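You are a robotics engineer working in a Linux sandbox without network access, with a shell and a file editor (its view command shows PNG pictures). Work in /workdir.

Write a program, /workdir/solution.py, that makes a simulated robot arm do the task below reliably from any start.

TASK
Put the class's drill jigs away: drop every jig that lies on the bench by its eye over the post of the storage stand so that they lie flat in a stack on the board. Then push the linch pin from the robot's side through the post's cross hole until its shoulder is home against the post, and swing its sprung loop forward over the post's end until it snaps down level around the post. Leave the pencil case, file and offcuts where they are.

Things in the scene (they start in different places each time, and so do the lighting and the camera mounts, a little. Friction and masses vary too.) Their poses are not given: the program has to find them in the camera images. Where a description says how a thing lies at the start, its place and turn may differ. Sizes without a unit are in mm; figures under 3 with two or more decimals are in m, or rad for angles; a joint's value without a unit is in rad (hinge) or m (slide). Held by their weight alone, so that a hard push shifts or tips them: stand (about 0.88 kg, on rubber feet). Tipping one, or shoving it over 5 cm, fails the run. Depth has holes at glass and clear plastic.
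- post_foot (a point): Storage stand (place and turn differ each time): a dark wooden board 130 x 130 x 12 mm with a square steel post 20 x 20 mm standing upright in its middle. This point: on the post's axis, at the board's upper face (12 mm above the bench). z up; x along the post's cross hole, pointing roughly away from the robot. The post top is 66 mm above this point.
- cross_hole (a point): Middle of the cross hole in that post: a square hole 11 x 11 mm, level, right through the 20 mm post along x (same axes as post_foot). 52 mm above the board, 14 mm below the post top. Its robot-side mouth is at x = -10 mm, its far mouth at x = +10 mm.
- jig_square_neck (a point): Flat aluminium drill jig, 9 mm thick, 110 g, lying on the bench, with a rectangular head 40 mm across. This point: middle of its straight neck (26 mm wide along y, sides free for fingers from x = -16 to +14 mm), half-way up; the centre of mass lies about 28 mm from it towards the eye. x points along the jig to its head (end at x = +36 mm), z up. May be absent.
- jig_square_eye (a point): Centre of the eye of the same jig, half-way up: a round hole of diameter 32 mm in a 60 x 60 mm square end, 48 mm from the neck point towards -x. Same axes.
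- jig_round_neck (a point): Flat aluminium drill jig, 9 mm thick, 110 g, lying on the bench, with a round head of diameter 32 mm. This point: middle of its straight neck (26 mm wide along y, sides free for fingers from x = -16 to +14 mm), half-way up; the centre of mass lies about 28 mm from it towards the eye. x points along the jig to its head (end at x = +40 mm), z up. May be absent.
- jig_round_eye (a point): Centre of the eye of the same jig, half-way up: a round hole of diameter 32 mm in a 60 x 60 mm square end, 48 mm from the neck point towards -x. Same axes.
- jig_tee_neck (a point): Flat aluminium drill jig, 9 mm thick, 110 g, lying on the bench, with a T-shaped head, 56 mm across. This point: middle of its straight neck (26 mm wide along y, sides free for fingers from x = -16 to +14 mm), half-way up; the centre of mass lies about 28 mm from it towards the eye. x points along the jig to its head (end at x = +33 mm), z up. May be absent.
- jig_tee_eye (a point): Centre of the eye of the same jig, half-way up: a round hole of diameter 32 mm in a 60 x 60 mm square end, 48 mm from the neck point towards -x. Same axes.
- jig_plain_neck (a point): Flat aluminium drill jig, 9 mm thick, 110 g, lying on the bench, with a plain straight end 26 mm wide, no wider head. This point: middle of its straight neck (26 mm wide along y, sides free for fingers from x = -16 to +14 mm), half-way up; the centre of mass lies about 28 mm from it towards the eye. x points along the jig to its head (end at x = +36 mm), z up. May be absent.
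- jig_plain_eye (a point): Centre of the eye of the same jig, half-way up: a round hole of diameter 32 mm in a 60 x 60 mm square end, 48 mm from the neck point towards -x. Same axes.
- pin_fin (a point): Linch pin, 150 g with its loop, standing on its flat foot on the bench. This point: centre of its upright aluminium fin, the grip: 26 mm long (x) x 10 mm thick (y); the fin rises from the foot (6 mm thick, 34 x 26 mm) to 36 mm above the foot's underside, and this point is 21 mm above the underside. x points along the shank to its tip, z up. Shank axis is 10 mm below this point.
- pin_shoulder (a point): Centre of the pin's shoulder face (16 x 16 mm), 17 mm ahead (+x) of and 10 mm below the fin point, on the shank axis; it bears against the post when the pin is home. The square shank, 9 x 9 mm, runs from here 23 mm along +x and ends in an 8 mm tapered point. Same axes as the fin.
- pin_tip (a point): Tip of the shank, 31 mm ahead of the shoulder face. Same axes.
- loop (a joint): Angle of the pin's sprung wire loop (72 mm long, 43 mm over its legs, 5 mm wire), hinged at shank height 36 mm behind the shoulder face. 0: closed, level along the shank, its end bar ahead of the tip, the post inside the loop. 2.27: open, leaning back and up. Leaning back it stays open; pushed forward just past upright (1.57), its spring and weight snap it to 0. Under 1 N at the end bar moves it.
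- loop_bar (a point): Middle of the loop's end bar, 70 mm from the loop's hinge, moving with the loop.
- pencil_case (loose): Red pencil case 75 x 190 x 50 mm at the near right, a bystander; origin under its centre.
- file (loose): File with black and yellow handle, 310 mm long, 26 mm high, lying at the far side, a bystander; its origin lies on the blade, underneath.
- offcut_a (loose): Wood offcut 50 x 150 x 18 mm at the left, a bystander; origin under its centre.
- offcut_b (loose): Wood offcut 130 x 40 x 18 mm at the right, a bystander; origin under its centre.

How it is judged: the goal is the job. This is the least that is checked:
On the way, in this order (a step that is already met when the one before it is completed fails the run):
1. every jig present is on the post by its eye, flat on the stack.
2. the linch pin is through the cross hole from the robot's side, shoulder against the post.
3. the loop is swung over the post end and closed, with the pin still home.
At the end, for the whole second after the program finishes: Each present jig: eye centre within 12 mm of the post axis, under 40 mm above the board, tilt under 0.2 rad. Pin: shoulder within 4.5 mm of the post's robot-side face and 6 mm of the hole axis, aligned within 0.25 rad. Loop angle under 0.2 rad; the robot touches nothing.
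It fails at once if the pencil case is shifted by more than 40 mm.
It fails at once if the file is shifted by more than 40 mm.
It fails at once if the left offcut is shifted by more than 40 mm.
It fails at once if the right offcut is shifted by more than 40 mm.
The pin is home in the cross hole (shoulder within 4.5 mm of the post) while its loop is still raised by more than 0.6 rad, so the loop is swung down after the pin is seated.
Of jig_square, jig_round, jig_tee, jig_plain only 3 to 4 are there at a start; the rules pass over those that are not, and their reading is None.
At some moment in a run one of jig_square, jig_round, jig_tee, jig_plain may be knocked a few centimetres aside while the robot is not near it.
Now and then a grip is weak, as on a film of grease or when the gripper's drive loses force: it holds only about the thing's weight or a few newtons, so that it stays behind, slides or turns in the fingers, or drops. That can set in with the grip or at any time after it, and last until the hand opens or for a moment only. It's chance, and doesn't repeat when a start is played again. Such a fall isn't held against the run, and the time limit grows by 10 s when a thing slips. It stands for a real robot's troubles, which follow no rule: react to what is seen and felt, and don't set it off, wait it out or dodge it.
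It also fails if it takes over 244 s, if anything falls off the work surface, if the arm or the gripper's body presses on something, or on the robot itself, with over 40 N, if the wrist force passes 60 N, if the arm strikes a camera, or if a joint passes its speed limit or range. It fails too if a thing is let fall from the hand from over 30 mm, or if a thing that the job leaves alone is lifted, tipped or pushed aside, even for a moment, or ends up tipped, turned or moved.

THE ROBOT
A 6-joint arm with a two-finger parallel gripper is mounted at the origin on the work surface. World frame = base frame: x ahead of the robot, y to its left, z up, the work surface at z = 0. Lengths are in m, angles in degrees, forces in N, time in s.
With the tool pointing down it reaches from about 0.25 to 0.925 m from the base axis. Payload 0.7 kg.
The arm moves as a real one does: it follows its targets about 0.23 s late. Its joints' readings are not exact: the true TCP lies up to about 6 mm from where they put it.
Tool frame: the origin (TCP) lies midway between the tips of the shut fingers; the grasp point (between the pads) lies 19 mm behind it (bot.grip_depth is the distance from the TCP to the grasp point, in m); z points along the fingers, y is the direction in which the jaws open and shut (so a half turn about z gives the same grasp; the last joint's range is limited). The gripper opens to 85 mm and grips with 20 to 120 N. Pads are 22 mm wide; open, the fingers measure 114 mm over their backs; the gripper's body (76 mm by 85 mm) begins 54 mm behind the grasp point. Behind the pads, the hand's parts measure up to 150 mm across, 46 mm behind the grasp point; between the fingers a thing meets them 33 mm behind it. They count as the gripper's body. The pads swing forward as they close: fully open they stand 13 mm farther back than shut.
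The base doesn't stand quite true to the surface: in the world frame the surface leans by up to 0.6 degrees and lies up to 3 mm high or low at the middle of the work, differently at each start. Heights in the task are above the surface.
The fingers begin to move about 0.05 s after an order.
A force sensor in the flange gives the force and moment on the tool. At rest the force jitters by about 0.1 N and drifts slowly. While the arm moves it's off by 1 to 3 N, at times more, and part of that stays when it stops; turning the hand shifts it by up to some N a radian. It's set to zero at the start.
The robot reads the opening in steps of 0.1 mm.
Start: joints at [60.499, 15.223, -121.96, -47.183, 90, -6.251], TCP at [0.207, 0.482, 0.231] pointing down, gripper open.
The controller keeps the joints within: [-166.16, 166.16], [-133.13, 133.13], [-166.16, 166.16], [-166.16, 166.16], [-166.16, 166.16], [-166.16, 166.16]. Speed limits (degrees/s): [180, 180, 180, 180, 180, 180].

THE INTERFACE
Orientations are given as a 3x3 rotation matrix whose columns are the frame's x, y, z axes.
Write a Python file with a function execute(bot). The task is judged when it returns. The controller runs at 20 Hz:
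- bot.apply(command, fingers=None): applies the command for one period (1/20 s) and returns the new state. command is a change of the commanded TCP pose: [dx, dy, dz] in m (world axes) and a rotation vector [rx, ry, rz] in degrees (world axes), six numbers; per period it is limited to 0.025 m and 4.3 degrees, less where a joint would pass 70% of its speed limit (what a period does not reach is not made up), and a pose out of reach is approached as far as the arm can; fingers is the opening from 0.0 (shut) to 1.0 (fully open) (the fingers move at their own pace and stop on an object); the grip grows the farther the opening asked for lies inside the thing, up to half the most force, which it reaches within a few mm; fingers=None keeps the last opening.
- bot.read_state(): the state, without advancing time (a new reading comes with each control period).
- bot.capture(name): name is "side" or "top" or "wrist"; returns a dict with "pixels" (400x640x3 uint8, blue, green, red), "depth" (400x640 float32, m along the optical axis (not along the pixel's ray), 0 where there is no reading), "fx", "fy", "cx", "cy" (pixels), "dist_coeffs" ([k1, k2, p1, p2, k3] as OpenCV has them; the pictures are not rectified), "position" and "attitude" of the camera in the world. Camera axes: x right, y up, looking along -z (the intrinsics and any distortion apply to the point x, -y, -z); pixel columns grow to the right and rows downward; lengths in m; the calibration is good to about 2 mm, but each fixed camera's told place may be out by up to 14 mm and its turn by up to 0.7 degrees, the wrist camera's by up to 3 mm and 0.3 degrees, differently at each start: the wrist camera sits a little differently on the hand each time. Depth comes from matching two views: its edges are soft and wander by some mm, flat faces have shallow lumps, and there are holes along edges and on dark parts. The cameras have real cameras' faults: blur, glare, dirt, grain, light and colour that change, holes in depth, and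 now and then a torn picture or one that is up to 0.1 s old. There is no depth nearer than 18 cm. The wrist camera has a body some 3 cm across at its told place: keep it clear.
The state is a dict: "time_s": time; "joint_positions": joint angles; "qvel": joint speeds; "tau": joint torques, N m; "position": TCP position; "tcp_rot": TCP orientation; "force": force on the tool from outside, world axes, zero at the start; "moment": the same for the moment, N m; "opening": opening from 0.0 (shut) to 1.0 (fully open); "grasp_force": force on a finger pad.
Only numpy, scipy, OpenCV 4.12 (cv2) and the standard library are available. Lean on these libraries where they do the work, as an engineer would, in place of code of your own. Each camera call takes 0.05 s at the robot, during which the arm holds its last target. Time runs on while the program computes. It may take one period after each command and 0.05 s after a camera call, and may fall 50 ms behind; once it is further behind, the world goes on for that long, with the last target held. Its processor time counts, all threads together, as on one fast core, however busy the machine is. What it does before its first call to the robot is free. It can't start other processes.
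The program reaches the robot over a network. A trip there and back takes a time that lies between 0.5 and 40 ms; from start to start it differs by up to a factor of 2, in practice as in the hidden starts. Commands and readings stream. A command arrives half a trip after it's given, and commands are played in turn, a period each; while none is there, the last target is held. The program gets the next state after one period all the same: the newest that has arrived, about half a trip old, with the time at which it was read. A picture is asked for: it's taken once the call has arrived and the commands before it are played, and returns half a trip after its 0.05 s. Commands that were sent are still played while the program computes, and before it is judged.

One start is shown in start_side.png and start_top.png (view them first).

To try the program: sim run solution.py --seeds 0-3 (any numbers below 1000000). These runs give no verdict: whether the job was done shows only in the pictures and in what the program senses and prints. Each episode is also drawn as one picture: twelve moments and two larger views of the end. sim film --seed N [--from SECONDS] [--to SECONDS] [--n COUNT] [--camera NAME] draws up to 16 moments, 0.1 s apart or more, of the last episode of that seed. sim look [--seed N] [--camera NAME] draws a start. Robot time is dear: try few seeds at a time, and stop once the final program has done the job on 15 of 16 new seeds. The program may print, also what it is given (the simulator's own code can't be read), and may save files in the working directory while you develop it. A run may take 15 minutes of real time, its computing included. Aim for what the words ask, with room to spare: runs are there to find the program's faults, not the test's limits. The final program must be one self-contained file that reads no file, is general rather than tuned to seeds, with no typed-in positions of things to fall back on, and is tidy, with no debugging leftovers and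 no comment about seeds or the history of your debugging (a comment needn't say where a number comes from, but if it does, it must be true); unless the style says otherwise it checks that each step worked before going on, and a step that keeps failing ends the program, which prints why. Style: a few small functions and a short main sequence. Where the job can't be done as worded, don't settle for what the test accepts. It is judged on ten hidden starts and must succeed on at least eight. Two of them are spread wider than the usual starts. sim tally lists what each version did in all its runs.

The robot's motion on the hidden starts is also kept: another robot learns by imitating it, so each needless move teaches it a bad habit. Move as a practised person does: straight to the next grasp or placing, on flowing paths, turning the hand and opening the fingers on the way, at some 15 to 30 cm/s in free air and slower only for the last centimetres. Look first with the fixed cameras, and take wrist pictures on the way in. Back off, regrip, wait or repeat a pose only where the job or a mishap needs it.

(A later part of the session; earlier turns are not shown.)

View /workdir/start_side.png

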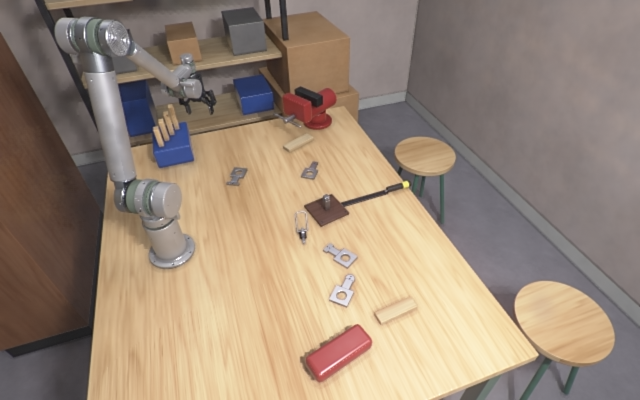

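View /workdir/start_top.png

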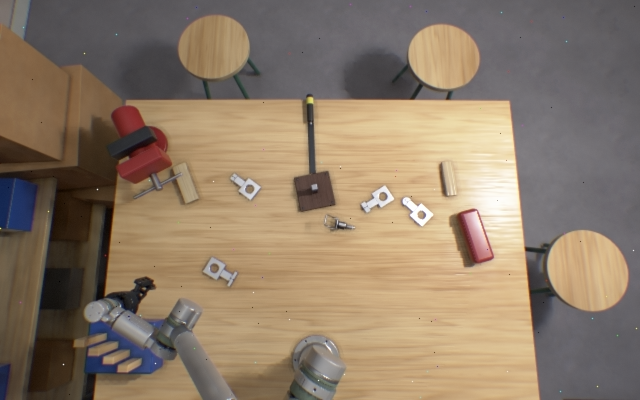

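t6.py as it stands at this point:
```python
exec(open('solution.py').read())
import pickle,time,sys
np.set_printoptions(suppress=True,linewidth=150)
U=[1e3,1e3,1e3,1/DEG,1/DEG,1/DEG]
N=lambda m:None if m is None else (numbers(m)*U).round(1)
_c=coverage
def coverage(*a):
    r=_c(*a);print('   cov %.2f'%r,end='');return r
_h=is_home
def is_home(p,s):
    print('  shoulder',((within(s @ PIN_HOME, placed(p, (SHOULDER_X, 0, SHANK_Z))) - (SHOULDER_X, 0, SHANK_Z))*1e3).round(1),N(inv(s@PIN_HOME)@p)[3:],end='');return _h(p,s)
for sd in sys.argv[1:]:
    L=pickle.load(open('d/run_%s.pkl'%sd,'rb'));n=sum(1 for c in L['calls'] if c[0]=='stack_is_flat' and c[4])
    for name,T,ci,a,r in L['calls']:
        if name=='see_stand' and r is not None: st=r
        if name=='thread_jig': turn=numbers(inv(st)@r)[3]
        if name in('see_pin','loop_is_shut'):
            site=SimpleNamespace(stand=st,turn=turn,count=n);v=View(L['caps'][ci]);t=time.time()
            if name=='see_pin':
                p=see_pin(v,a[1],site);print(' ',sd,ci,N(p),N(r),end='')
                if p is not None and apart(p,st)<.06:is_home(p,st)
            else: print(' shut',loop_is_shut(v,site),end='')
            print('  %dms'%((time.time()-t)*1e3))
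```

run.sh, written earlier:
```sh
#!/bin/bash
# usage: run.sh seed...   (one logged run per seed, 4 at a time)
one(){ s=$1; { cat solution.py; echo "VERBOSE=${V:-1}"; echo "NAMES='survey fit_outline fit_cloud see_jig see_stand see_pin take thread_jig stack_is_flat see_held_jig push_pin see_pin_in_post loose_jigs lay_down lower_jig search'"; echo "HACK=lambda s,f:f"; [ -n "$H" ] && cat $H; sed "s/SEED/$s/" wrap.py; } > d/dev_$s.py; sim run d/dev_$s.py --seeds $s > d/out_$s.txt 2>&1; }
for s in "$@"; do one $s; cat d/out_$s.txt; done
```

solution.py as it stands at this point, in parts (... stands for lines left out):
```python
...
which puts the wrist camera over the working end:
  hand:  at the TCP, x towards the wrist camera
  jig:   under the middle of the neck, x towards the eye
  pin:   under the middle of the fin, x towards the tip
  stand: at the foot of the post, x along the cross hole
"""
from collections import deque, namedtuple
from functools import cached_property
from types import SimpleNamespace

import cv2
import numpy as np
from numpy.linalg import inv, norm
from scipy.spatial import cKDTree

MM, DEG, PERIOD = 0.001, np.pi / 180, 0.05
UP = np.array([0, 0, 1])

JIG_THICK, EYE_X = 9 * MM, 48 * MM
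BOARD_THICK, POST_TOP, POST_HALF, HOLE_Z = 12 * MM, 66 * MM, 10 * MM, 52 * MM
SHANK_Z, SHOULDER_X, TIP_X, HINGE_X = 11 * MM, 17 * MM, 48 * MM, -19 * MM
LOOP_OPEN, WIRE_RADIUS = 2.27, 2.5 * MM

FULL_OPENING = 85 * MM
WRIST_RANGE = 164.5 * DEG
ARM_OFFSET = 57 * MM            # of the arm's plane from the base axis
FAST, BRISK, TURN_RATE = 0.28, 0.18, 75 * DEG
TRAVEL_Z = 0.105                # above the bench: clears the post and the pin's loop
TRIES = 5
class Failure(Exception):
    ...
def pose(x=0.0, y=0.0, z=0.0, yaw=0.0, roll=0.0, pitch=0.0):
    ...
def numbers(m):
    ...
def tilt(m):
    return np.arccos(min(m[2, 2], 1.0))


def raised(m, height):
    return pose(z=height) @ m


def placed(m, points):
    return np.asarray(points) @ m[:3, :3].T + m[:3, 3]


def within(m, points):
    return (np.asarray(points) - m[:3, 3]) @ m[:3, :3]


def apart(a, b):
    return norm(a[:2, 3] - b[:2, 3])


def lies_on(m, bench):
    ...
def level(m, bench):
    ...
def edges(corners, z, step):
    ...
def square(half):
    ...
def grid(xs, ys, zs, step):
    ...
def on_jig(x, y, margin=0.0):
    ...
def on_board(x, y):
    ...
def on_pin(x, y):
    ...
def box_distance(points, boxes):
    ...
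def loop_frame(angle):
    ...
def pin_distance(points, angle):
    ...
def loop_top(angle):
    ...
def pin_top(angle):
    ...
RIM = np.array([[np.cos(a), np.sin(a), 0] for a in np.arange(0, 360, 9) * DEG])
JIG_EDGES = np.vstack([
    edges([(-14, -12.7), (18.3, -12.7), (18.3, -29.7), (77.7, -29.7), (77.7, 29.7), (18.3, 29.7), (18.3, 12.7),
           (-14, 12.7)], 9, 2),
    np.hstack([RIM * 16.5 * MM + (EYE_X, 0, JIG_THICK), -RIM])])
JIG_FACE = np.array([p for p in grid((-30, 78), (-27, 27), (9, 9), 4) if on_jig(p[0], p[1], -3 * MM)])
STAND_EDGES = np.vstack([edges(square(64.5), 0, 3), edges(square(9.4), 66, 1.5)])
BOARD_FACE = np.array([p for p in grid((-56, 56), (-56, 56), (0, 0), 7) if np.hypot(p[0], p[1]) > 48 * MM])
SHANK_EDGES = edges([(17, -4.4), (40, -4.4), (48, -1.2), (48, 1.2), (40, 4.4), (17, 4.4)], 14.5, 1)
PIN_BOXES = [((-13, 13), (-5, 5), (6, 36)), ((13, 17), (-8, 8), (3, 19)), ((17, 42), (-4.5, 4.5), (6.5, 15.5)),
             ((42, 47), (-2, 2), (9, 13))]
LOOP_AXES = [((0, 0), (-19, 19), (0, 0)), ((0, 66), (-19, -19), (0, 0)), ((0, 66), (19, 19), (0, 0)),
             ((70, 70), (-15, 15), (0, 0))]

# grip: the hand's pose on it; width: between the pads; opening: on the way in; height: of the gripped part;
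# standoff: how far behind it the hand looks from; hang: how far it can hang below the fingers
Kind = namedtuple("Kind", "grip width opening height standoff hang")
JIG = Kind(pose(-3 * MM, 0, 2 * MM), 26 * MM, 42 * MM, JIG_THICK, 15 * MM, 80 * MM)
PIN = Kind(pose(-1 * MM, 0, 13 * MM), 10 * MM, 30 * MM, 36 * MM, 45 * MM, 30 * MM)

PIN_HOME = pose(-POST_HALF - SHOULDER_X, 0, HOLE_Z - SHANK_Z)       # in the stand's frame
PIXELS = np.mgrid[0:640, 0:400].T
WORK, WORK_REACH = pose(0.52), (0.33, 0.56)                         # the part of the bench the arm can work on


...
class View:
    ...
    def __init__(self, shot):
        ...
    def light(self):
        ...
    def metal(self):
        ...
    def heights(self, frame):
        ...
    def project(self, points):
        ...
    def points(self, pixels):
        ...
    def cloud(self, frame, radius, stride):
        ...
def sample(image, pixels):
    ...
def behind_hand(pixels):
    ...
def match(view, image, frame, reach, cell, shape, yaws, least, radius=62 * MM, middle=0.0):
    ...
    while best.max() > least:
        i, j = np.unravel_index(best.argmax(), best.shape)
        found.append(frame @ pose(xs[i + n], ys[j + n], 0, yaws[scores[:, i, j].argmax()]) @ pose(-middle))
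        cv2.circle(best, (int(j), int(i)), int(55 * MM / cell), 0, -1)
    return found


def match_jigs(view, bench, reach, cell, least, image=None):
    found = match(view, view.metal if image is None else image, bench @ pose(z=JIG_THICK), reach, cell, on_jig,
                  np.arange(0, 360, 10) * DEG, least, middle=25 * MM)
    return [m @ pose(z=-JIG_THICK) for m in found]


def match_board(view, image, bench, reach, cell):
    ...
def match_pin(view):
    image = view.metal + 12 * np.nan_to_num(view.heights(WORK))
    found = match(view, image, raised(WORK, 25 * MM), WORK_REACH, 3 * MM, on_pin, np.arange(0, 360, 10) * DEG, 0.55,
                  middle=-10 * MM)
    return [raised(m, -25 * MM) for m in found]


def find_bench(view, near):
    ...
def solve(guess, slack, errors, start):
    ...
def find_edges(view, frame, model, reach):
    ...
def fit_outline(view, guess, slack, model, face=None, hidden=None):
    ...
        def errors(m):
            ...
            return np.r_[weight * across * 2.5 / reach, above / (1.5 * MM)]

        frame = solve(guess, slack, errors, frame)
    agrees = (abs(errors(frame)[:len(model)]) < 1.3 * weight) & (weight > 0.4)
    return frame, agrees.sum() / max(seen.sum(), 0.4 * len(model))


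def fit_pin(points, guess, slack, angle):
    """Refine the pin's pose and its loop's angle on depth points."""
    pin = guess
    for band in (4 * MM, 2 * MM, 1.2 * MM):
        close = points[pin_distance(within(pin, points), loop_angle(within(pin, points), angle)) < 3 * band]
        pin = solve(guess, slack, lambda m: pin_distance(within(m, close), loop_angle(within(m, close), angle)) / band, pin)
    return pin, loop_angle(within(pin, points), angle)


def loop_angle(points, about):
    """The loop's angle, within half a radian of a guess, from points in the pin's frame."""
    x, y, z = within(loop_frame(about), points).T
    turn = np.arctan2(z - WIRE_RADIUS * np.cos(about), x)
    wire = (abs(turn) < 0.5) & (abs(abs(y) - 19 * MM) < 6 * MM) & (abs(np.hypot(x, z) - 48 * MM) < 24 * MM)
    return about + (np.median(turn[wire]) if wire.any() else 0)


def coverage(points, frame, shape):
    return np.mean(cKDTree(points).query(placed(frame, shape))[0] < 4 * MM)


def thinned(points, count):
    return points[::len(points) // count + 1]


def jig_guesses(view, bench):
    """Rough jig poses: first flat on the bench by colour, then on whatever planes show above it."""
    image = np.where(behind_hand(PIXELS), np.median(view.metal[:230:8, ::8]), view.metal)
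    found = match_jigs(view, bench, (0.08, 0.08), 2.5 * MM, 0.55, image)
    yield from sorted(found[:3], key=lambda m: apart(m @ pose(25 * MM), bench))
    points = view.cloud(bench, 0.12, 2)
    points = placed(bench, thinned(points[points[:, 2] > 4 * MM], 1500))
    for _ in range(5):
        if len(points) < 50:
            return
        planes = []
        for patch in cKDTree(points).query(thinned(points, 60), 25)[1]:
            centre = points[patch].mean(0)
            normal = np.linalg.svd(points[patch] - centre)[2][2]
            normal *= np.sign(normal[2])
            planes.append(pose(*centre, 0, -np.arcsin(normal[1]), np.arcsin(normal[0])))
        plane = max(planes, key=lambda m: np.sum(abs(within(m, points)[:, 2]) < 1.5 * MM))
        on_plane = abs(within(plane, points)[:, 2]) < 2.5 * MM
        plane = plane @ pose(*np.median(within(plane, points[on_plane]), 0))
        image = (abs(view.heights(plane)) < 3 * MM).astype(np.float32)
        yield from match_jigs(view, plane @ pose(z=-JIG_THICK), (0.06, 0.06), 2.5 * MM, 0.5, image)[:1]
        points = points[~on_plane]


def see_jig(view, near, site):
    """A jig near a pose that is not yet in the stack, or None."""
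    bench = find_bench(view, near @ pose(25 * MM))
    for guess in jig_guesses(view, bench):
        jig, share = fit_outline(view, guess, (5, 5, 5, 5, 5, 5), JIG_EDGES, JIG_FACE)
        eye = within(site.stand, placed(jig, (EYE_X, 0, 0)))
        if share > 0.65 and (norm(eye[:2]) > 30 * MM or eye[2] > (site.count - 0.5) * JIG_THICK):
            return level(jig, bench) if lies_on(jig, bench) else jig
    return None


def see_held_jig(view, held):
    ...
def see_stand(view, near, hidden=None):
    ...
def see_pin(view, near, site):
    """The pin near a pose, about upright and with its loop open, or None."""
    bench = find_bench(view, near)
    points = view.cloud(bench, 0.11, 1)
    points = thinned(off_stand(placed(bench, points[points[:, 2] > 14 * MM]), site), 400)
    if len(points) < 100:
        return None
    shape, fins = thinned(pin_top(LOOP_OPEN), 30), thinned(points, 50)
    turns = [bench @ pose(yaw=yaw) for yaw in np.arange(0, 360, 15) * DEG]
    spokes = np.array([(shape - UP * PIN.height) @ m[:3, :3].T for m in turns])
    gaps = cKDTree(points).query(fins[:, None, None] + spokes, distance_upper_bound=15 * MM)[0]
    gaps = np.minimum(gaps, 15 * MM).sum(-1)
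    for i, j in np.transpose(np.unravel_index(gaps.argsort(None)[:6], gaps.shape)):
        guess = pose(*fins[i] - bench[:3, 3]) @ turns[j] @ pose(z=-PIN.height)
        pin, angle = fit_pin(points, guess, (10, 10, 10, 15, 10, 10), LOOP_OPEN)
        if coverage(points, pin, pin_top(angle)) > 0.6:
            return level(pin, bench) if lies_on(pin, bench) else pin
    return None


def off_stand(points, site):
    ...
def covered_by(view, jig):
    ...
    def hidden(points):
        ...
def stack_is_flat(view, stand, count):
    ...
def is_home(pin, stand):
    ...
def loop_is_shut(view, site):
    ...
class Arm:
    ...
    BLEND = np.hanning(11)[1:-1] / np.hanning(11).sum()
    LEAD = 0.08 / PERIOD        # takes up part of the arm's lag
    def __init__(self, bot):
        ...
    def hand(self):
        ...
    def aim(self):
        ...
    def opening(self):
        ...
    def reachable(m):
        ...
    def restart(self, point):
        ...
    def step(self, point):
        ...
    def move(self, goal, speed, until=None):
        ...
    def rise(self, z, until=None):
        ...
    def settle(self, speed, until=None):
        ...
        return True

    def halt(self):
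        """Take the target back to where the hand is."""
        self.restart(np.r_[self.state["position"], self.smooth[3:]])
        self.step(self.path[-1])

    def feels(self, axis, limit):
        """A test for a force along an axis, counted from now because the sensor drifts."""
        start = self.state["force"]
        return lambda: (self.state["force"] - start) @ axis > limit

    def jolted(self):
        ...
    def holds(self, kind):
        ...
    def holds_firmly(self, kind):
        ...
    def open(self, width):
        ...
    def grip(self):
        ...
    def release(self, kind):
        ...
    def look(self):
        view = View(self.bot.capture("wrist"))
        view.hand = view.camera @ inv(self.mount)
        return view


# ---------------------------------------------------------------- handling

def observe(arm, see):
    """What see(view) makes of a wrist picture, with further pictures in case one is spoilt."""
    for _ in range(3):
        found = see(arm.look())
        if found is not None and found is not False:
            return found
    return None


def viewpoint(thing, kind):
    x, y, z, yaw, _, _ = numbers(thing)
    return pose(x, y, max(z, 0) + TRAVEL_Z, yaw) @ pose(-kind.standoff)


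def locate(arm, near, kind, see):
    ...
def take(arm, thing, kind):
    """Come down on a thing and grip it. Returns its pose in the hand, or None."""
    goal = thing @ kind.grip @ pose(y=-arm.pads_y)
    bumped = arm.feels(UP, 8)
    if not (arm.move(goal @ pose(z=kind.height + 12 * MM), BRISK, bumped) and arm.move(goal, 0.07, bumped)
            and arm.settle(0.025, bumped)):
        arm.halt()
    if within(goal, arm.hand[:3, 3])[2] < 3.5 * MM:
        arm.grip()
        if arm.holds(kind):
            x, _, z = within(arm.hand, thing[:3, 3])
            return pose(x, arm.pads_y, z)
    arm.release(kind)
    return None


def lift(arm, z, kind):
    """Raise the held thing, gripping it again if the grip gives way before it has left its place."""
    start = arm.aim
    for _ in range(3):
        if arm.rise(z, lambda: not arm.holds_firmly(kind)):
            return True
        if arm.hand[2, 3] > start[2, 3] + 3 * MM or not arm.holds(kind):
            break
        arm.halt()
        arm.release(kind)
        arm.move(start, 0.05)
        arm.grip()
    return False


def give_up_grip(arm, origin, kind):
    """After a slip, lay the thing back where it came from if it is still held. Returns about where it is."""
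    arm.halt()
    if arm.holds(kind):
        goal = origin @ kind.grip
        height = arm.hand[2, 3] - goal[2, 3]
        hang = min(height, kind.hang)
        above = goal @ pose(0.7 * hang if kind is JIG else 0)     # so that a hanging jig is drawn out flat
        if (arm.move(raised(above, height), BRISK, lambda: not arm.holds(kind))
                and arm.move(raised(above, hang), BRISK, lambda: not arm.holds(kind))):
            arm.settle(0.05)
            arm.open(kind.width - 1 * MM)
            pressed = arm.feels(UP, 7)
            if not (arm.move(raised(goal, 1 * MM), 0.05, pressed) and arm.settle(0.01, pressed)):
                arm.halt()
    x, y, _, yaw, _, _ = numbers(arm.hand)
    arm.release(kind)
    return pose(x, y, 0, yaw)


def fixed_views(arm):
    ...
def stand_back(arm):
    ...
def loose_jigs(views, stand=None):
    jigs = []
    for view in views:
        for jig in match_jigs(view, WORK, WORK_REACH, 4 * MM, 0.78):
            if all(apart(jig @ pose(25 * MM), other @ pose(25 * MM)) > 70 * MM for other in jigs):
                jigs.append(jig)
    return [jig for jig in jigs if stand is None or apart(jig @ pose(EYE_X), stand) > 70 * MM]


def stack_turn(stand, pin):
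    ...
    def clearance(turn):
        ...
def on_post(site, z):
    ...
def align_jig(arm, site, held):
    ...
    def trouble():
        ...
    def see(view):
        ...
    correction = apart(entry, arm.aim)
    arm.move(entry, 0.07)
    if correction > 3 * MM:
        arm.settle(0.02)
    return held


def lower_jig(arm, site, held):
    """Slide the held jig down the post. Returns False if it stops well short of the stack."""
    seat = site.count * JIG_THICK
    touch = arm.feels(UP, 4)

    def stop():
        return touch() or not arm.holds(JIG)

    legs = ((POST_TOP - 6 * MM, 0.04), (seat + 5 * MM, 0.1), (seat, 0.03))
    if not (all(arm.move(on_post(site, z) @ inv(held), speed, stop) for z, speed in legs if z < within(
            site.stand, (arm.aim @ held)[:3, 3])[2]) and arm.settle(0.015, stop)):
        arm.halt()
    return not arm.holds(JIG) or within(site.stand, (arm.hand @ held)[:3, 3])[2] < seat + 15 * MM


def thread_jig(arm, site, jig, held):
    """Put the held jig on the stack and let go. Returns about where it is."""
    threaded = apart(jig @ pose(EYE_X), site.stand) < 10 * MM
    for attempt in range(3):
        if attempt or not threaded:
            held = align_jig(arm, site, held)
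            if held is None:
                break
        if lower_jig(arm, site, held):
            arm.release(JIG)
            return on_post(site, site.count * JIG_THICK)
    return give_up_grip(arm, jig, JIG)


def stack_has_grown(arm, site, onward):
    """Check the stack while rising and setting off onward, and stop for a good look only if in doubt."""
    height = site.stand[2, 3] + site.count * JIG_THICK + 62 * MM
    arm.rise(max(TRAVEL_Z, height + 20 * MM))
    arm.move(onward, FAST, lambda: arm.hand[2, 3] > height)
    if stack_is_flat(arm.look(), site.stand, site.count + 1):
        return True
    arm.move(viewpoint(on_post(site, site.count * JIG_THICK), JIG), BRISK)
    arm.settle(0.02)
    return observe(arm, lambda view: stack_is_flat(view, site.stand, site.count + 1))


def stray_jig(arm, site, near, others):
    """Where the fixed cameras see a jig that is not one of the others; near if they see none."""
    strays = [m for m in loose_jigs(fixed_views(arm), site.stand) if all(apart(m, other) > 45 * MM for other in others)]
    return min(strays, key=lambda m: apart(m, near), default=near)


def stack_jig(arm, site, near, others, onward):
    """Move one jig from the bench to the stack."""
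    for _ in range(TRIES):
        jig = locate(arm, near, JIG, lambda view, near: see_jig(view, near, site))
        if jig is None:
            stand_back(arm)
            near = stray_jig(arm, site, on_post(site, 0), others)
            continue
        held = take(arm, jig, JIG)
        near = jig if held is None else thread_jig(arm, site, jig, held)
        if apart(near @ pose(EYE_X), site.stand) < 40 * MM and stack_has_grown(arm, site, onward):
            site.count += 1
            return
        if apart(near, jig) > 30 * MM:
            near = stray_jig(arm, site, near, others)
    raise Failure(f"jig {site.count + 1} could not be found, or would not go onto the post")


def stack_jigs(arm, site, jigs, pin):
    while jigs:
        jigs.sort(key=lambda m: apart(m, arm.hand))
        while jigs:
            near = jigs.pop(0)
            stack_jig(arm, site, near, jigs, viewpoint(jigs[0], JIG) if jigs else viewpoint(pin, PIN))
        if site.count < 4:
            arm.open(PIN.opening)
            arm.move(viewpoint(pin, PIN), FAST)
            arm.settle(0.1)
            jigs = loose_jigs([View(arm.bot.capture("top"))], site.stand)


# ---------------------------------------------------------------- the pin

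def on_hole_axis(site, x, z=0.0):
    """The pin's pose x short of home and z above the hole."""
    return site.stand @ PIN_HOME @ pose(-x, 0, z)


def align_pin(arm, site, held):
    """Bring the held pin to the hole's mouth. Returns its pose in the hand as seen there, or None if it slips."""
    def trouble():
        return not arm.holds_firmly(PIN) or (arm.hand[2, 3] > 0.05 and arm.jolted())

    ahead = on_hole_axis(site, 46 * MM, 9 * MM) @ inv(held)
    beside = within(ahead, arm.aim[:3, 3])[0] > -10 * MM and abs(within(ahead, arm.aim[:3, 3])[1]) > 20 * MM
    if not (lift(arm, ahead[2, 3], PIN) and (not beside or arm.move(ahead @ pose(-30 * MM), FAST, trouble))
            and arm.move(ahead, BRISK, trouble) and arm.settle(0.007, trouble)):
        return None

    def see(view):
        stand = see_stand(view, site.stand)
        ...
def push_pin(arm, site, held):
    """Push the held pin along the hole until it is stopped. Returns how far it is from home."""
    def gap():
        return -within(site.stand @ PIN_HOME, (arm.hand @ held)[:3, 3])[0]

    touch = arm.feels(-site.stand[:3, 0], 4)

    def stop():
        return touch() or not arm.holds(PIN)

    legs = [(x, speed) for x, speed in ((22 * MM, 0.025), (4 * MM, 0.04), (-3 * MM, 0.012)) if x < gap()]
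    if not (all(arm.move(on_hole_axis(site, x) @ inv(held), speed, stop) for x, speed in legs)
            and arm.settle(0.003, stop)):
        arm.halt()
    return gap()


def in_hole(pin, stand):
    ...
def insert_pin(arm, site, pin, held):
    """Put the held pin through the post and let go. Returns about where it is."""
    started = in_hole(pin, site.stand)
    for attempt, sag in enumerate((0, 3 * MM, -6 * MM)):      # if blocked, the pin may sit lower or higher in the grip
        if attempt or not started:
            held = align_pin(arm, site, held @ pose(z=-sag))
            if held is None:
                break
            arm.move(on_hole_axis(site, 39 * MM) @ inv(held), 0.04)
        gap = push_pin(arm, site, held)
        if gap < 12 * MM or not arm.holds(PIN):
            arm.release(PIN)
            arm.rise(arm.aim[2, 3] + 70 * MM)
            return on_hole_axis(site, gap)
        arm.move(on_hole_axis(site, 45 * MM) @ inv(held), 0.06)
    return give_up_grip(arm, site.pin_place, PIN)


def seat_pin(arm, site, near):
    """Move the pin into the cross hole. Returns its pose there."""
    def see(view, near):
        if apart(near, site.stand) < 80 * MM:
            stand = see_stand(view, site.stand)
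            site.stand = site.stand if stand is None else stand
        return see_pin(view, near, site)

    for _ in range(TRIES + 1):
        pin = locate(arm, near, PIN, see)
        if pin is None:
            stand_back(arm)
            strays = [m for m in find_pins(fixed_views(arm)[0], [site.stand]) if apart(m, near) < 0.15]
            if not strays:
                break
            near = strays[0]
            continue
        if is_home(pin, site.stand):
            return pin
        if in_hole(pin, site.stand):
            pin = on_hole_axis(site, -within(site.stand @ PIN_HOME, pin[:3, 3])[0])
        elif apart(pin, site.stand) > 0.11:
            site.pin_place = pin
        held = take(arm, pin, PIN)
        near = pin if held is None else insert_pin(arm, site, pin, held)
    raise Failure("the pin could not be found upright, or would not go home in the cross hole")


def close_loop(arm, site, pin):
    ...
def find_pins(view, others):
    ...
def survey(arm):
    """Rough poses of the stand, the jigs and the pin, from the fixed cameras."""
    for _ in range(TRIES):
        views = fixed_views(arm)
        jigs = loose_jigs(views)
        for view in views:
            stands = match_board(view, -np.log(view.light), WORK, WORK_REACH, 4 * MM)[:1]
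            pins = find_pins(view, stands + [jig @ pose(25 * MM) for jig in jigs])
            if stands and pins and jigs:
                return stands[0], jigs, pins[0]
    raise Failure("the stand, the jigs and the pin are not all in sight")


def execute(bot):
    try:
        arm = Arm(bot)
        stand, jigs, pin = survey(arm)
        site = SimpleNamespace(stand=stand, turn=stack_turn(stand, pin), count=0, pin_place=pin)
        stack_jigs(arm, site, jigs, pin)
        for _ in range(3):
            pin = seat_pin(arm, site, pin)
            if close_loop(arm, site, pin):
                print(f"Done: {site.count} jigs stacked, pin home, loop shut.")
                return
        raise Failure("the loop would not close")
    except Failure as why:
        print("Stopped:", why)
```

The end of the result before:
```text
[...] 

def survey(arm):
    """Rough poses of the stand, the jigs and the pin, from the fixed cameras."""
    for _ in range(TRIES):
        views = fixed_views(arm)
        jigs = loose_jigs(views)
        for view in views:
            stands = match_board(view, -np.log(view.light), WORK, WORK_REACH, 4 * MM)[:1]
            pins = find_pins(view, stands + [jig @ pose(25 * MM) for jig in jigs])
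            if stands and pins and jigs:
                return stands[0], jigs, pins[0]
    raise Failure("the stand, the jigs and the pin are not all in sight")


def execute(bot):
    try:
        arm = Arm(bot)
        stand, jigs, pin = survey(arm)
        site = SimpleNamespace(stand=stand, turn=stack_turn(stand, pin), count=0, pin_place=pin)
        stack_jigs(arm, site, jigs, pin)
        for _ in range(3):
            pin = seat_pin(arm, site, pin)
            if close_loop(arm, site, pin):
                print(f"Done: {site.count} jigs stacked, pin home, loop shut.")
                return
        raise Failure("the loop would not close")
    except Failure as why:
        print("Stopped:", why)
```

```bash
cd /workdir; python3 - <<'E'
exec(open('ed.py').read())
rep("JIG_THICK, EYE_X = 9 * MM, 48 * MM","JIG_THICK, JIG_MIDDLE, EYE_X = 9 * MM, 25 * MM, 48 * MM")
rep("SHOULDER_X, TIP_X, HINGE_X = 11 * MM, 17 * MM, 48 * MM, -19","SHOULDER_X, HINGE_X = 11 * MM, 17 * MM, -19")
s=s.replace("pose(25 * MM)","pose(JIG_MIDDLE)").replace("middle=25 * MM","middle=JIG_MIDDLE")
rep("TRIES = 5\n","FEWEST_JIGS, MOST_JIGS = 3, 4\nTRIES = 6\n")
rep("range(TRIES + 1)","range(TRIES)")
rep('''def placed(m, points):
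''','''def placed(m, points):
    """From a frame to its parent."""
''')
rep('''def within(m, points):
''','''def within(m, points):
    """From the parent into a frame."""
''')
cut("def fit_pin","def loop_angle",'''def fit_pin(points, guess, slack, angle):
    """Refine the pin's pose and its loop's angle on depth points."""
    def distance(m, points):
        local = within(m, points)
        return pin_distance(local, loop_angle(local, angle))

    pin = guess
    for band in (4 * MM, 2 * MM, 1.2 * MM):
        close = points[distance(pin, points) < 3 * band]
        pin = solve(guess, slack, lambda m: distance(m, close) / band, pin)
    return pin, loop_angle(within(pin, points), angle)


''')
rep('''def coverage(points, frame, shape):
''','''def coverage(points, frame, shape):
    """The share of a shape that has depth points on it."""
''')
cut("def jig_guesses","def see_jig",'''def planes(points):
    """Frames on the largest planes among some points."""
    for _ in range(5):
        if len(points) < 50:
            return
        trials = []
        for patch in cKDTree(points).query(thinned(points, 60), 25)[1]:
            centre = points[patch].mean(0)
            normal = np.linalg.svd(points[patch] - centre)[2][2]
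            normal *= np.sign(normal[2])
            trials.append(pose(*centre, 0, -np.arcsin(normal[1]), np.arcsin(normal[0])))
        plane = max(trials, key=lambda m: np.sum(abs(within(m, points)[:, 2]) < 1.5 * MM))
        on_plane = abs(within(plane, points)[:, 2]) < 2.5 * MM
        yield plane @ pose(*np.median(within(plane, points[on_plane]), 0))
        points = points[~on_plane]


def jig_guesses(view, bench):
    """Rough jig poses: first flat on the bench, by colour, then propped up on something, by depth."""
    image = np.where(behind_hand(PIXELS), np.median(view.metal[:230:8, ::8]), view.metal)
    found = match_jigs(view, image, bench, (0.08, 0.08), 2.5 * MM, 0.55)
    yield from sorted(found[:3], key=lambda m: apart(m @ pose(JIG_MIDDLE), bench))
    points = view.cloud(bench, 0.12, 2)
    for plane in planes(placed(bench, thinned(points[points[:, 2] > 4 * MM], 1500))):
        if tilt(plane) < 40 * DEG:
            image = (abs(view.heights(plane)) < 3 * MM).astype(np.float32)
            yield from match_jigs(view, image, plane @ pose(z=-JIG_THICK), (0.06, 0.06), 2.5 * MM, 0.5)[:1]


''')
cut("def match_jigs","    return [m @ pose(z=-JIG",'''def match_jigs(view, image, bench, reach, cell, least):
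    found = match(view, image, bench @ pose(z=JIG_THICK), reach, cell, on_jig, ALL_ROUND, least, middle=JIG_MIDDLE)
''')
rep('''on_pin, np.arange(0, 360, 10) * DEG, 0.55,
                  middle=-10 * MM)''','''on_pin, ALL_ROUND, 0.55, middle=-10 * MM)''')
rep("PIXELS = ","ALL_ROUND = np.arange(0, 360, 10) * DEG\nPIXELS = ")
rep("match_jigs(view, WORK, WORK_REACH","match_jigs(view, view.metal, WORK, WORK_REACH")
rep("if coverage(points, pin, pin_top(angle)) > 0.6:","if coverage(points, pin, pin_top(angle)) > 0.6 and tilt(pin) < 40 * DEG:")
rep('''    def feels(self''','''    def guarded(self, legs, speed, stop):
        """Follow (pose, speed) legs and settle to a speed, but halt as soon as stop() comes true."""
        if not (all(self.move(*leg, stop) for leg in legs) and self.settle(speed, stop)):
            self.halt()

    def feels(self''')
cut("def observe","def viewpoint",'''def observe(arm, see, pictures=3):
    """What see(view) makes of a wrist picture, with further pictures in case one is spoilt; None if nothing."""
    for _ in range(pictures):
        with suppress(Failure):
            found = see(arm.look())
            if found is not None and found is not False:
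                return found
    return None


''')
rep("from functools","from contextlib import suppress\nfrom functools")
cut("    bumped = arm.feels(UP, 8)","    if within(goal, arm.hand",'''    arm.guarded([(goal @ pose(z=kind.height + 12 * MM), BRISK), (goal, 0.07)], 0.025, arm.feels(UP, 8))
''')
rep('''            break
        arm.halt()
        arm.release(kind)''','''            break
        print(f"The grip on the {kind.name} gave way at lift-off: gripping again.")
        arm.halt()
        arm.release(kind)''')
rep('"Kind", "grip','"Kind", "name grip');rep("JIG = Kind(",'JIG = Kind("jig", ');rep("PIN = Kind(",'PIN = Kind("pin", ')
cut("            pressed = arm.feels","    x, y, _, yaw, _, _ = numbers(arm.hand)",'''            arm.guarded([(raised(goal, 1 * MM), 0.05)], 0.01, arm.feels(UP, 7))
''')
rep('''    arm.halt()
    if arm.holds(kind):
        goal''','''    print(f"The {kind.name} " + ("is badly held: laying it down." if arm.holds(kind) else "was lost from the grip."))
    arm.halt()
    if arm.holds(kind):
        goal''')
cut("def lower_jig","def thread_jig",'''def lower_jig(arm, site, held):
    """Slide the held jig down the post. Returns False if it stops well short of the stack."""
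    def height():
        return within(site.stand, (arm.hand @ held)[:3, 3])[2]

    def stop():
        return (touch() if height() > POST_TOP - 10 * MM else press()) or not arm.holds(JIG)

    touch, press, seat = arm.feels(UP, 4), arm.feels(UP, 12), site.count * JIG_THICK
    legs = ((POST_TOP - 6 * MM, 0.04), (seat + 5 * MM, 0.1), (seat, 0.03))
    arm.guarded([(on_post(site, z) @ inv(held), speed) for z, speed in legs if z < height()], 0.015, stop)
    return not arm.holds(JIG) or height() < seat + 15 * MM


''')
rep('''            return on_post(site, site.count * JIG_THICK)
    return give''','''            return on_post(site, site.count * JIG_THICK)
        print("The jig caught on the post.")
    return give''')
cut("def stack_has_grown","# ---------------------------------------------------------------- the pin",'''def stack_has_grown(arm, site, onward):
    """Check the stack while rising and setting off onward, and stop for a good look only if in doubt."""
    def see(view):
        return stack_is_flat(view, site.stand, site.count + 1)

    height = site.stand[2, 3] + site.count * JIG_THICK + 62 * MM
    arm.rise(max(TRAVEL_Z, height + 20 * MM))
    arm.move(onward, FAST, lambda: arm.hand[2, 3] > height)
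    if observe(arm, see, pictures=1):
        return True
    arm.move(viewpoint(on_post(site, site.count * JIG_THICK), JIG), BRISK)
    arm.settle(0.02)
    return observe(arm, see)


def stray_jig(arm, site, near, others):
    """Where the fixed cameras see a jig that is not one of the others; near if they see none."""
    strays = [m for m in loose_jigs(fixed_views(arm), site.stand) if all(apart(m, other) > 45 * MM for other in others)]
    return min(strays, key=lambda m: apart(m, near), default=near)


def stack_jig(arm, site, near, others, onward):
    """Move one jig from the bench to the stack."""
    confirmed = False
    for _ in range(TRIES):
        jig = locate(arm, near, JIG, lambda view, near: see_jig(view, near, site))
        if jig is None:
            if not confirmed and apart(near, on_post(site, 0)) < MM:
                print("What the fixed cameras took for a jig is none.")
                return
            print("The jig is not where it was expected: looking for it.")
            stand_back(arm)
            near = stray_jig(arm, site, on_post(site, 0), others)
            continue
        confirmed, held = True, take(arm, jig, JIG)
        near = jig if held is None else thread_jig(arm, site, jig, held)
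        if apart(near @ pose(EYE_X), site.stand) < 40 * MM and stack_has_grown(arm, site, onward):
            site.count += 1
            return
        if apart(near, jig) > 30 * MM:
            near = stray_jig(arm, site, near, others)
    raise Failure(f"jig {site.count + 1} could not be found, or would not go onto the post")


def stack_jigs(arm, site, jigs, pin):
    """Stack the jigs, and look once more for any that the arm hid at first."""
    for _ in range(2):
        jigs.sort(key=lambda m: apart(m, arm.hand))
        while jigs:
            near = jigs.pop(0)
            stack_jig(arm, site, near, jigs, viewpoint(jigs[0], JIG) if jigs else viewpoint(pin, PIN))
        if site.count == MOST_JIGS:
            return
        arm.open(PIN.opening)
        arm.move(viewpoint(pin, PIN), FAST)
        arm.settle(0.1)
        jigs = loose_jigs([View(arm.bot.capture("top"))], site.stand)
        if not jigs:
            break
    if site.count < FEWEST_JIGS:
        raise Failure(f"only {site.count} jigs were found")


''')
cut("    legs = [(x, speed)","    return gap()",'''    legs = ((22 * MM, 0.025), (4 * MM, 0.04), (-3 * MM, 0.012))
    arm.guarded([(on_hole_axis(site, x) @ inv(held), speed) for x, speed in legs if x < gap()], 0.003, stop)
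''')
rep('''        arm.move(on_hole_axis(site, 45 * MM)''','''        print("The pin caught at the hole.")
        arm.move(on_hole_axis(site, 45 * MM)''')
rep('''        if in_hole(pin, site.stand):
''','''        if in_hole(pin, site.stand):
            print("The pin is not quite home: pushing it again.")
''')
rep('''    arm.release(kind)
    return None


def lift''','''    print(f"The grip on the {kind.name} missed.")
    arm.release(kind)
    return None


def lift''')
cut("def execute","    except Failure",'''def lock_stack(arm, site, pin):
    for _ in range(3):
        pin = seat_pin(arm, site, pin)
        if close_loop(arm, site, pin):
            return
        print("The loop does not show as shut.")
    raise Failure("the loop would not close")


def execute(bot):
    try:
        arm = Arm(bot)
        stand, jigs, pin = survey(arm)
        site = SimpleNamespace(stand=stand, turn=stack_turn(stand, pin), count=0, pin_place=pin)
        stack_jigs(arm, site, jigs, pin)
        lock_stack(arm, site, pin)
        print(f"Done: {site.count} jigs stacked, pin home, loop shut.")
''')
save()
E
awk 'length>120{print FNR}' solution.py; python3 t6.py 2 | cut -c1-150; V=1 ./run.sh 10 11 12 13 >/dev/null
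cat > sm.sh <<'E'
for s in "$@"; do grep -vE '^ +[0-9]+\.[0-9]+ c|printed|^1 run|drawn' d/out_$s.txt; grep -E 'None|False' d/out_$s.txt | grep -v is_home | cut -c1-100; echo -n "  shares: "; grep -E 'fit_outline|coverage' d/out_$s.txt | sed -E 's/.* ([01]\.[0-9]+)\)? [0-9]+ms/\1/' | tr '\n' ' '; echo; done
E
bash sm.sh 10 11 12 13
```

```text
   cov 0.99  2 16 [457.8 165.1  -2.8 155.3   0.3   0.4] [455.9 167.1  -2.8 155.5   0.3   0.4]  100ms
   cov 0.74  2 18 [561.2  -8.5  45.7   4.3  -0.9  -3.4] [561.6  -8.7  45.7   4.1  -1.   -2.8]  shoulder [-1.1 -2.7 -1.4] [-1.  -1.5 -3.9]  98ms
  shoulder [-0.9 -0.5 -1.3] [ 0.4 -0.1 -5.2]   cov 0.99 shut True  115ms
seed 10: ran (43.28 s, 2.71 s of it while the program computed)
  peaks (forces smoothed over 0.04 s; joint_speed as a share of its limit): {'wrist_N': 8.44, 'joint_speed': 0.4}
    The jig is not where it was expected: looking for it.
    The jig is not where it was expected: looking for it.
    The jig is not where it was expected: looking for it.
    The jig is not where it was expected: looking for it.
    The jig is not where it was expected: looking for it.
    The jig is not where it was expected: looking for it.
    Stopped: jig 3 could not be found, or would not go onto the post
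     21.98 c9 see_jig None 169ms
     22.10 c10 see_jig None 170ms
     22.27 c11 see_jig None 210ms
     23.73 c11 stand_back None 30ms
     25.53 c14 see_jig None 234ms
     25.73 c15 see_jig None 237ms
     25.93 c16 see_jig None 234ms
     27.38 c16 stand_back None 33ms
     29.20 c19 see_jig None 305ms
     29.36 c20 see_jig None 244ms
     29.52 c21 see_jig None 253ms
     30.97 c21 stand_back None 34ms
     32.76 c24 see_jig None 218ms
     32.94 c25 see_jig None 239ms
     33.13 c26 see_jig None 244ms
     34.58 c26 stand_back None 31ms
     36.41 c29 see_jig None 261ms
     36.59 c30 see_jig None 238ms
     36.76 c31 see_jig None 196ms
     38.21 c31 stand_back None 32ms
     40.00 c34 see_jig None 210ms
     40.12 c35 see_jig None 205ms
     40.29 c36 see_jig None 197ms
     41.74 c36 stand_back None 31ms
  shares: 0.87 0.96 0.92 0.91 0.78 0.67 0.62 0.79 0.90 0.41 0.37 0.73 0.39 0.47 0.59 0.09 0.43 0.45 0.53 0.45 0.49 0.47 0.50 0.47 0.52 0.47 0.38 0.45 0.47 0.14 0.45 0.29 0.47 0.26 0.39 0.25 0.49 0.38 0.47 0.49 0.34 0.45 0.31 0.49 0.38 0.35 0.41 0.49 0.42 0.40 0.49 0.47 0.46 0.49 0.39 0.46 0.49 0.15 0.39 0.45 0.49 0.45 0.47 0.47 0.43 0.43 0.49 0.39 0.41 0.47 0.49 0.23 
seed 11: ran (38.57 s, 0.46 s of it while the program computed)
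  peaks (forces smoothed over 0.04 s; joint_speed as a share of its limit): {'wrist_N': 8.93, 'joint_speed': 0.56}
    Done: 3 jigs stacked, pin home, loop shut.
  shares: 0.91 0.97 0.84 0.99 0.96 0.88 0.88 0.99 0.85 0.96 0.78 0.97 0.85 0.75 0.90 1.00 
seed 12: ran (46.27 s, 0.46 s of it while the program computed)
  peaks (forces smoothed over 0.04 s; joint_speed as a share of its limit): {'wrist_N': 9.18, 'joint_speed': 0.55}
    Done: 4 jigs stacked, pin home, loop shut.
  shares: 0.94 0.94 0.75 0.82 0.99 0.79 0.85 0.92 0.89 0.87 0.97 0.89 0.93 0.76 0.92 0.84 0.73 0.90 1.00 
seed 13: ran (74.21 s, 1.23 s of it while the program computed)
  peaks (forces smoothed over 0.04 s; joint_speed as a share of its limit): {'wrist_N': 24.37, 'joint_speed': 0.55}
    The jig caught on the post.
    The jig is badly held: laying it down.
    The grip on the jig gave way at lift-off: gripping again.
    Stopped: the pin could not be found upright, or would not go home in the cross hole
     27.28 c10 lower_jig False 18ms
     45.19 c15 see_pin None 11ms
     45.24 c16 see_pin None 11ms
     45.30 c17 see_pin None 11ms
     47.70 c17 stand_back None 55ms
     49.89 c20 see_pin None 7ms
     49.95 c21 see_pin None 7ms
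     50.00 c22 see_pin None 10ms
     51.95 c22 stand_back None 45ms
     54.13 c25 see_pin None 9ms
     54.19 c26 see_pin None 11ms
     54.25 c27 see_pin None 10ms
     56.20 c27 stand_back None 46ms
     59.24 c30 see_pin None 15ms
     59.29 c31 see_pin None 10ms
     59.35 c32 see_pin None 11ms
     61.65 c32 stand_back None 50ms
     64.61 c35 see_pin None 284ms
     64.85 c36 see_pin None 319ms
     65.08 c37 see_pin None 318ms
     67.62 c37 stand_back None 58ms
     70.17 c40 see_pin None 13ms
     70.22 c41 see_pin None 10ms
     70.28 c42 see_pin None 11ms
     72.58 c42 stand_back None 52ms
  shares: 0.98 0.91 0.66 0.96 0.93 0.72 0.90 0.93 0.71 0.87 0.97 0.86 0.25 0.29 0.26 0.22 0.27 0.21 0.22 0.21 0.22 0.17 0.22 0.22 0.21 0.21 0.22 0.21 0.22 0.21
```

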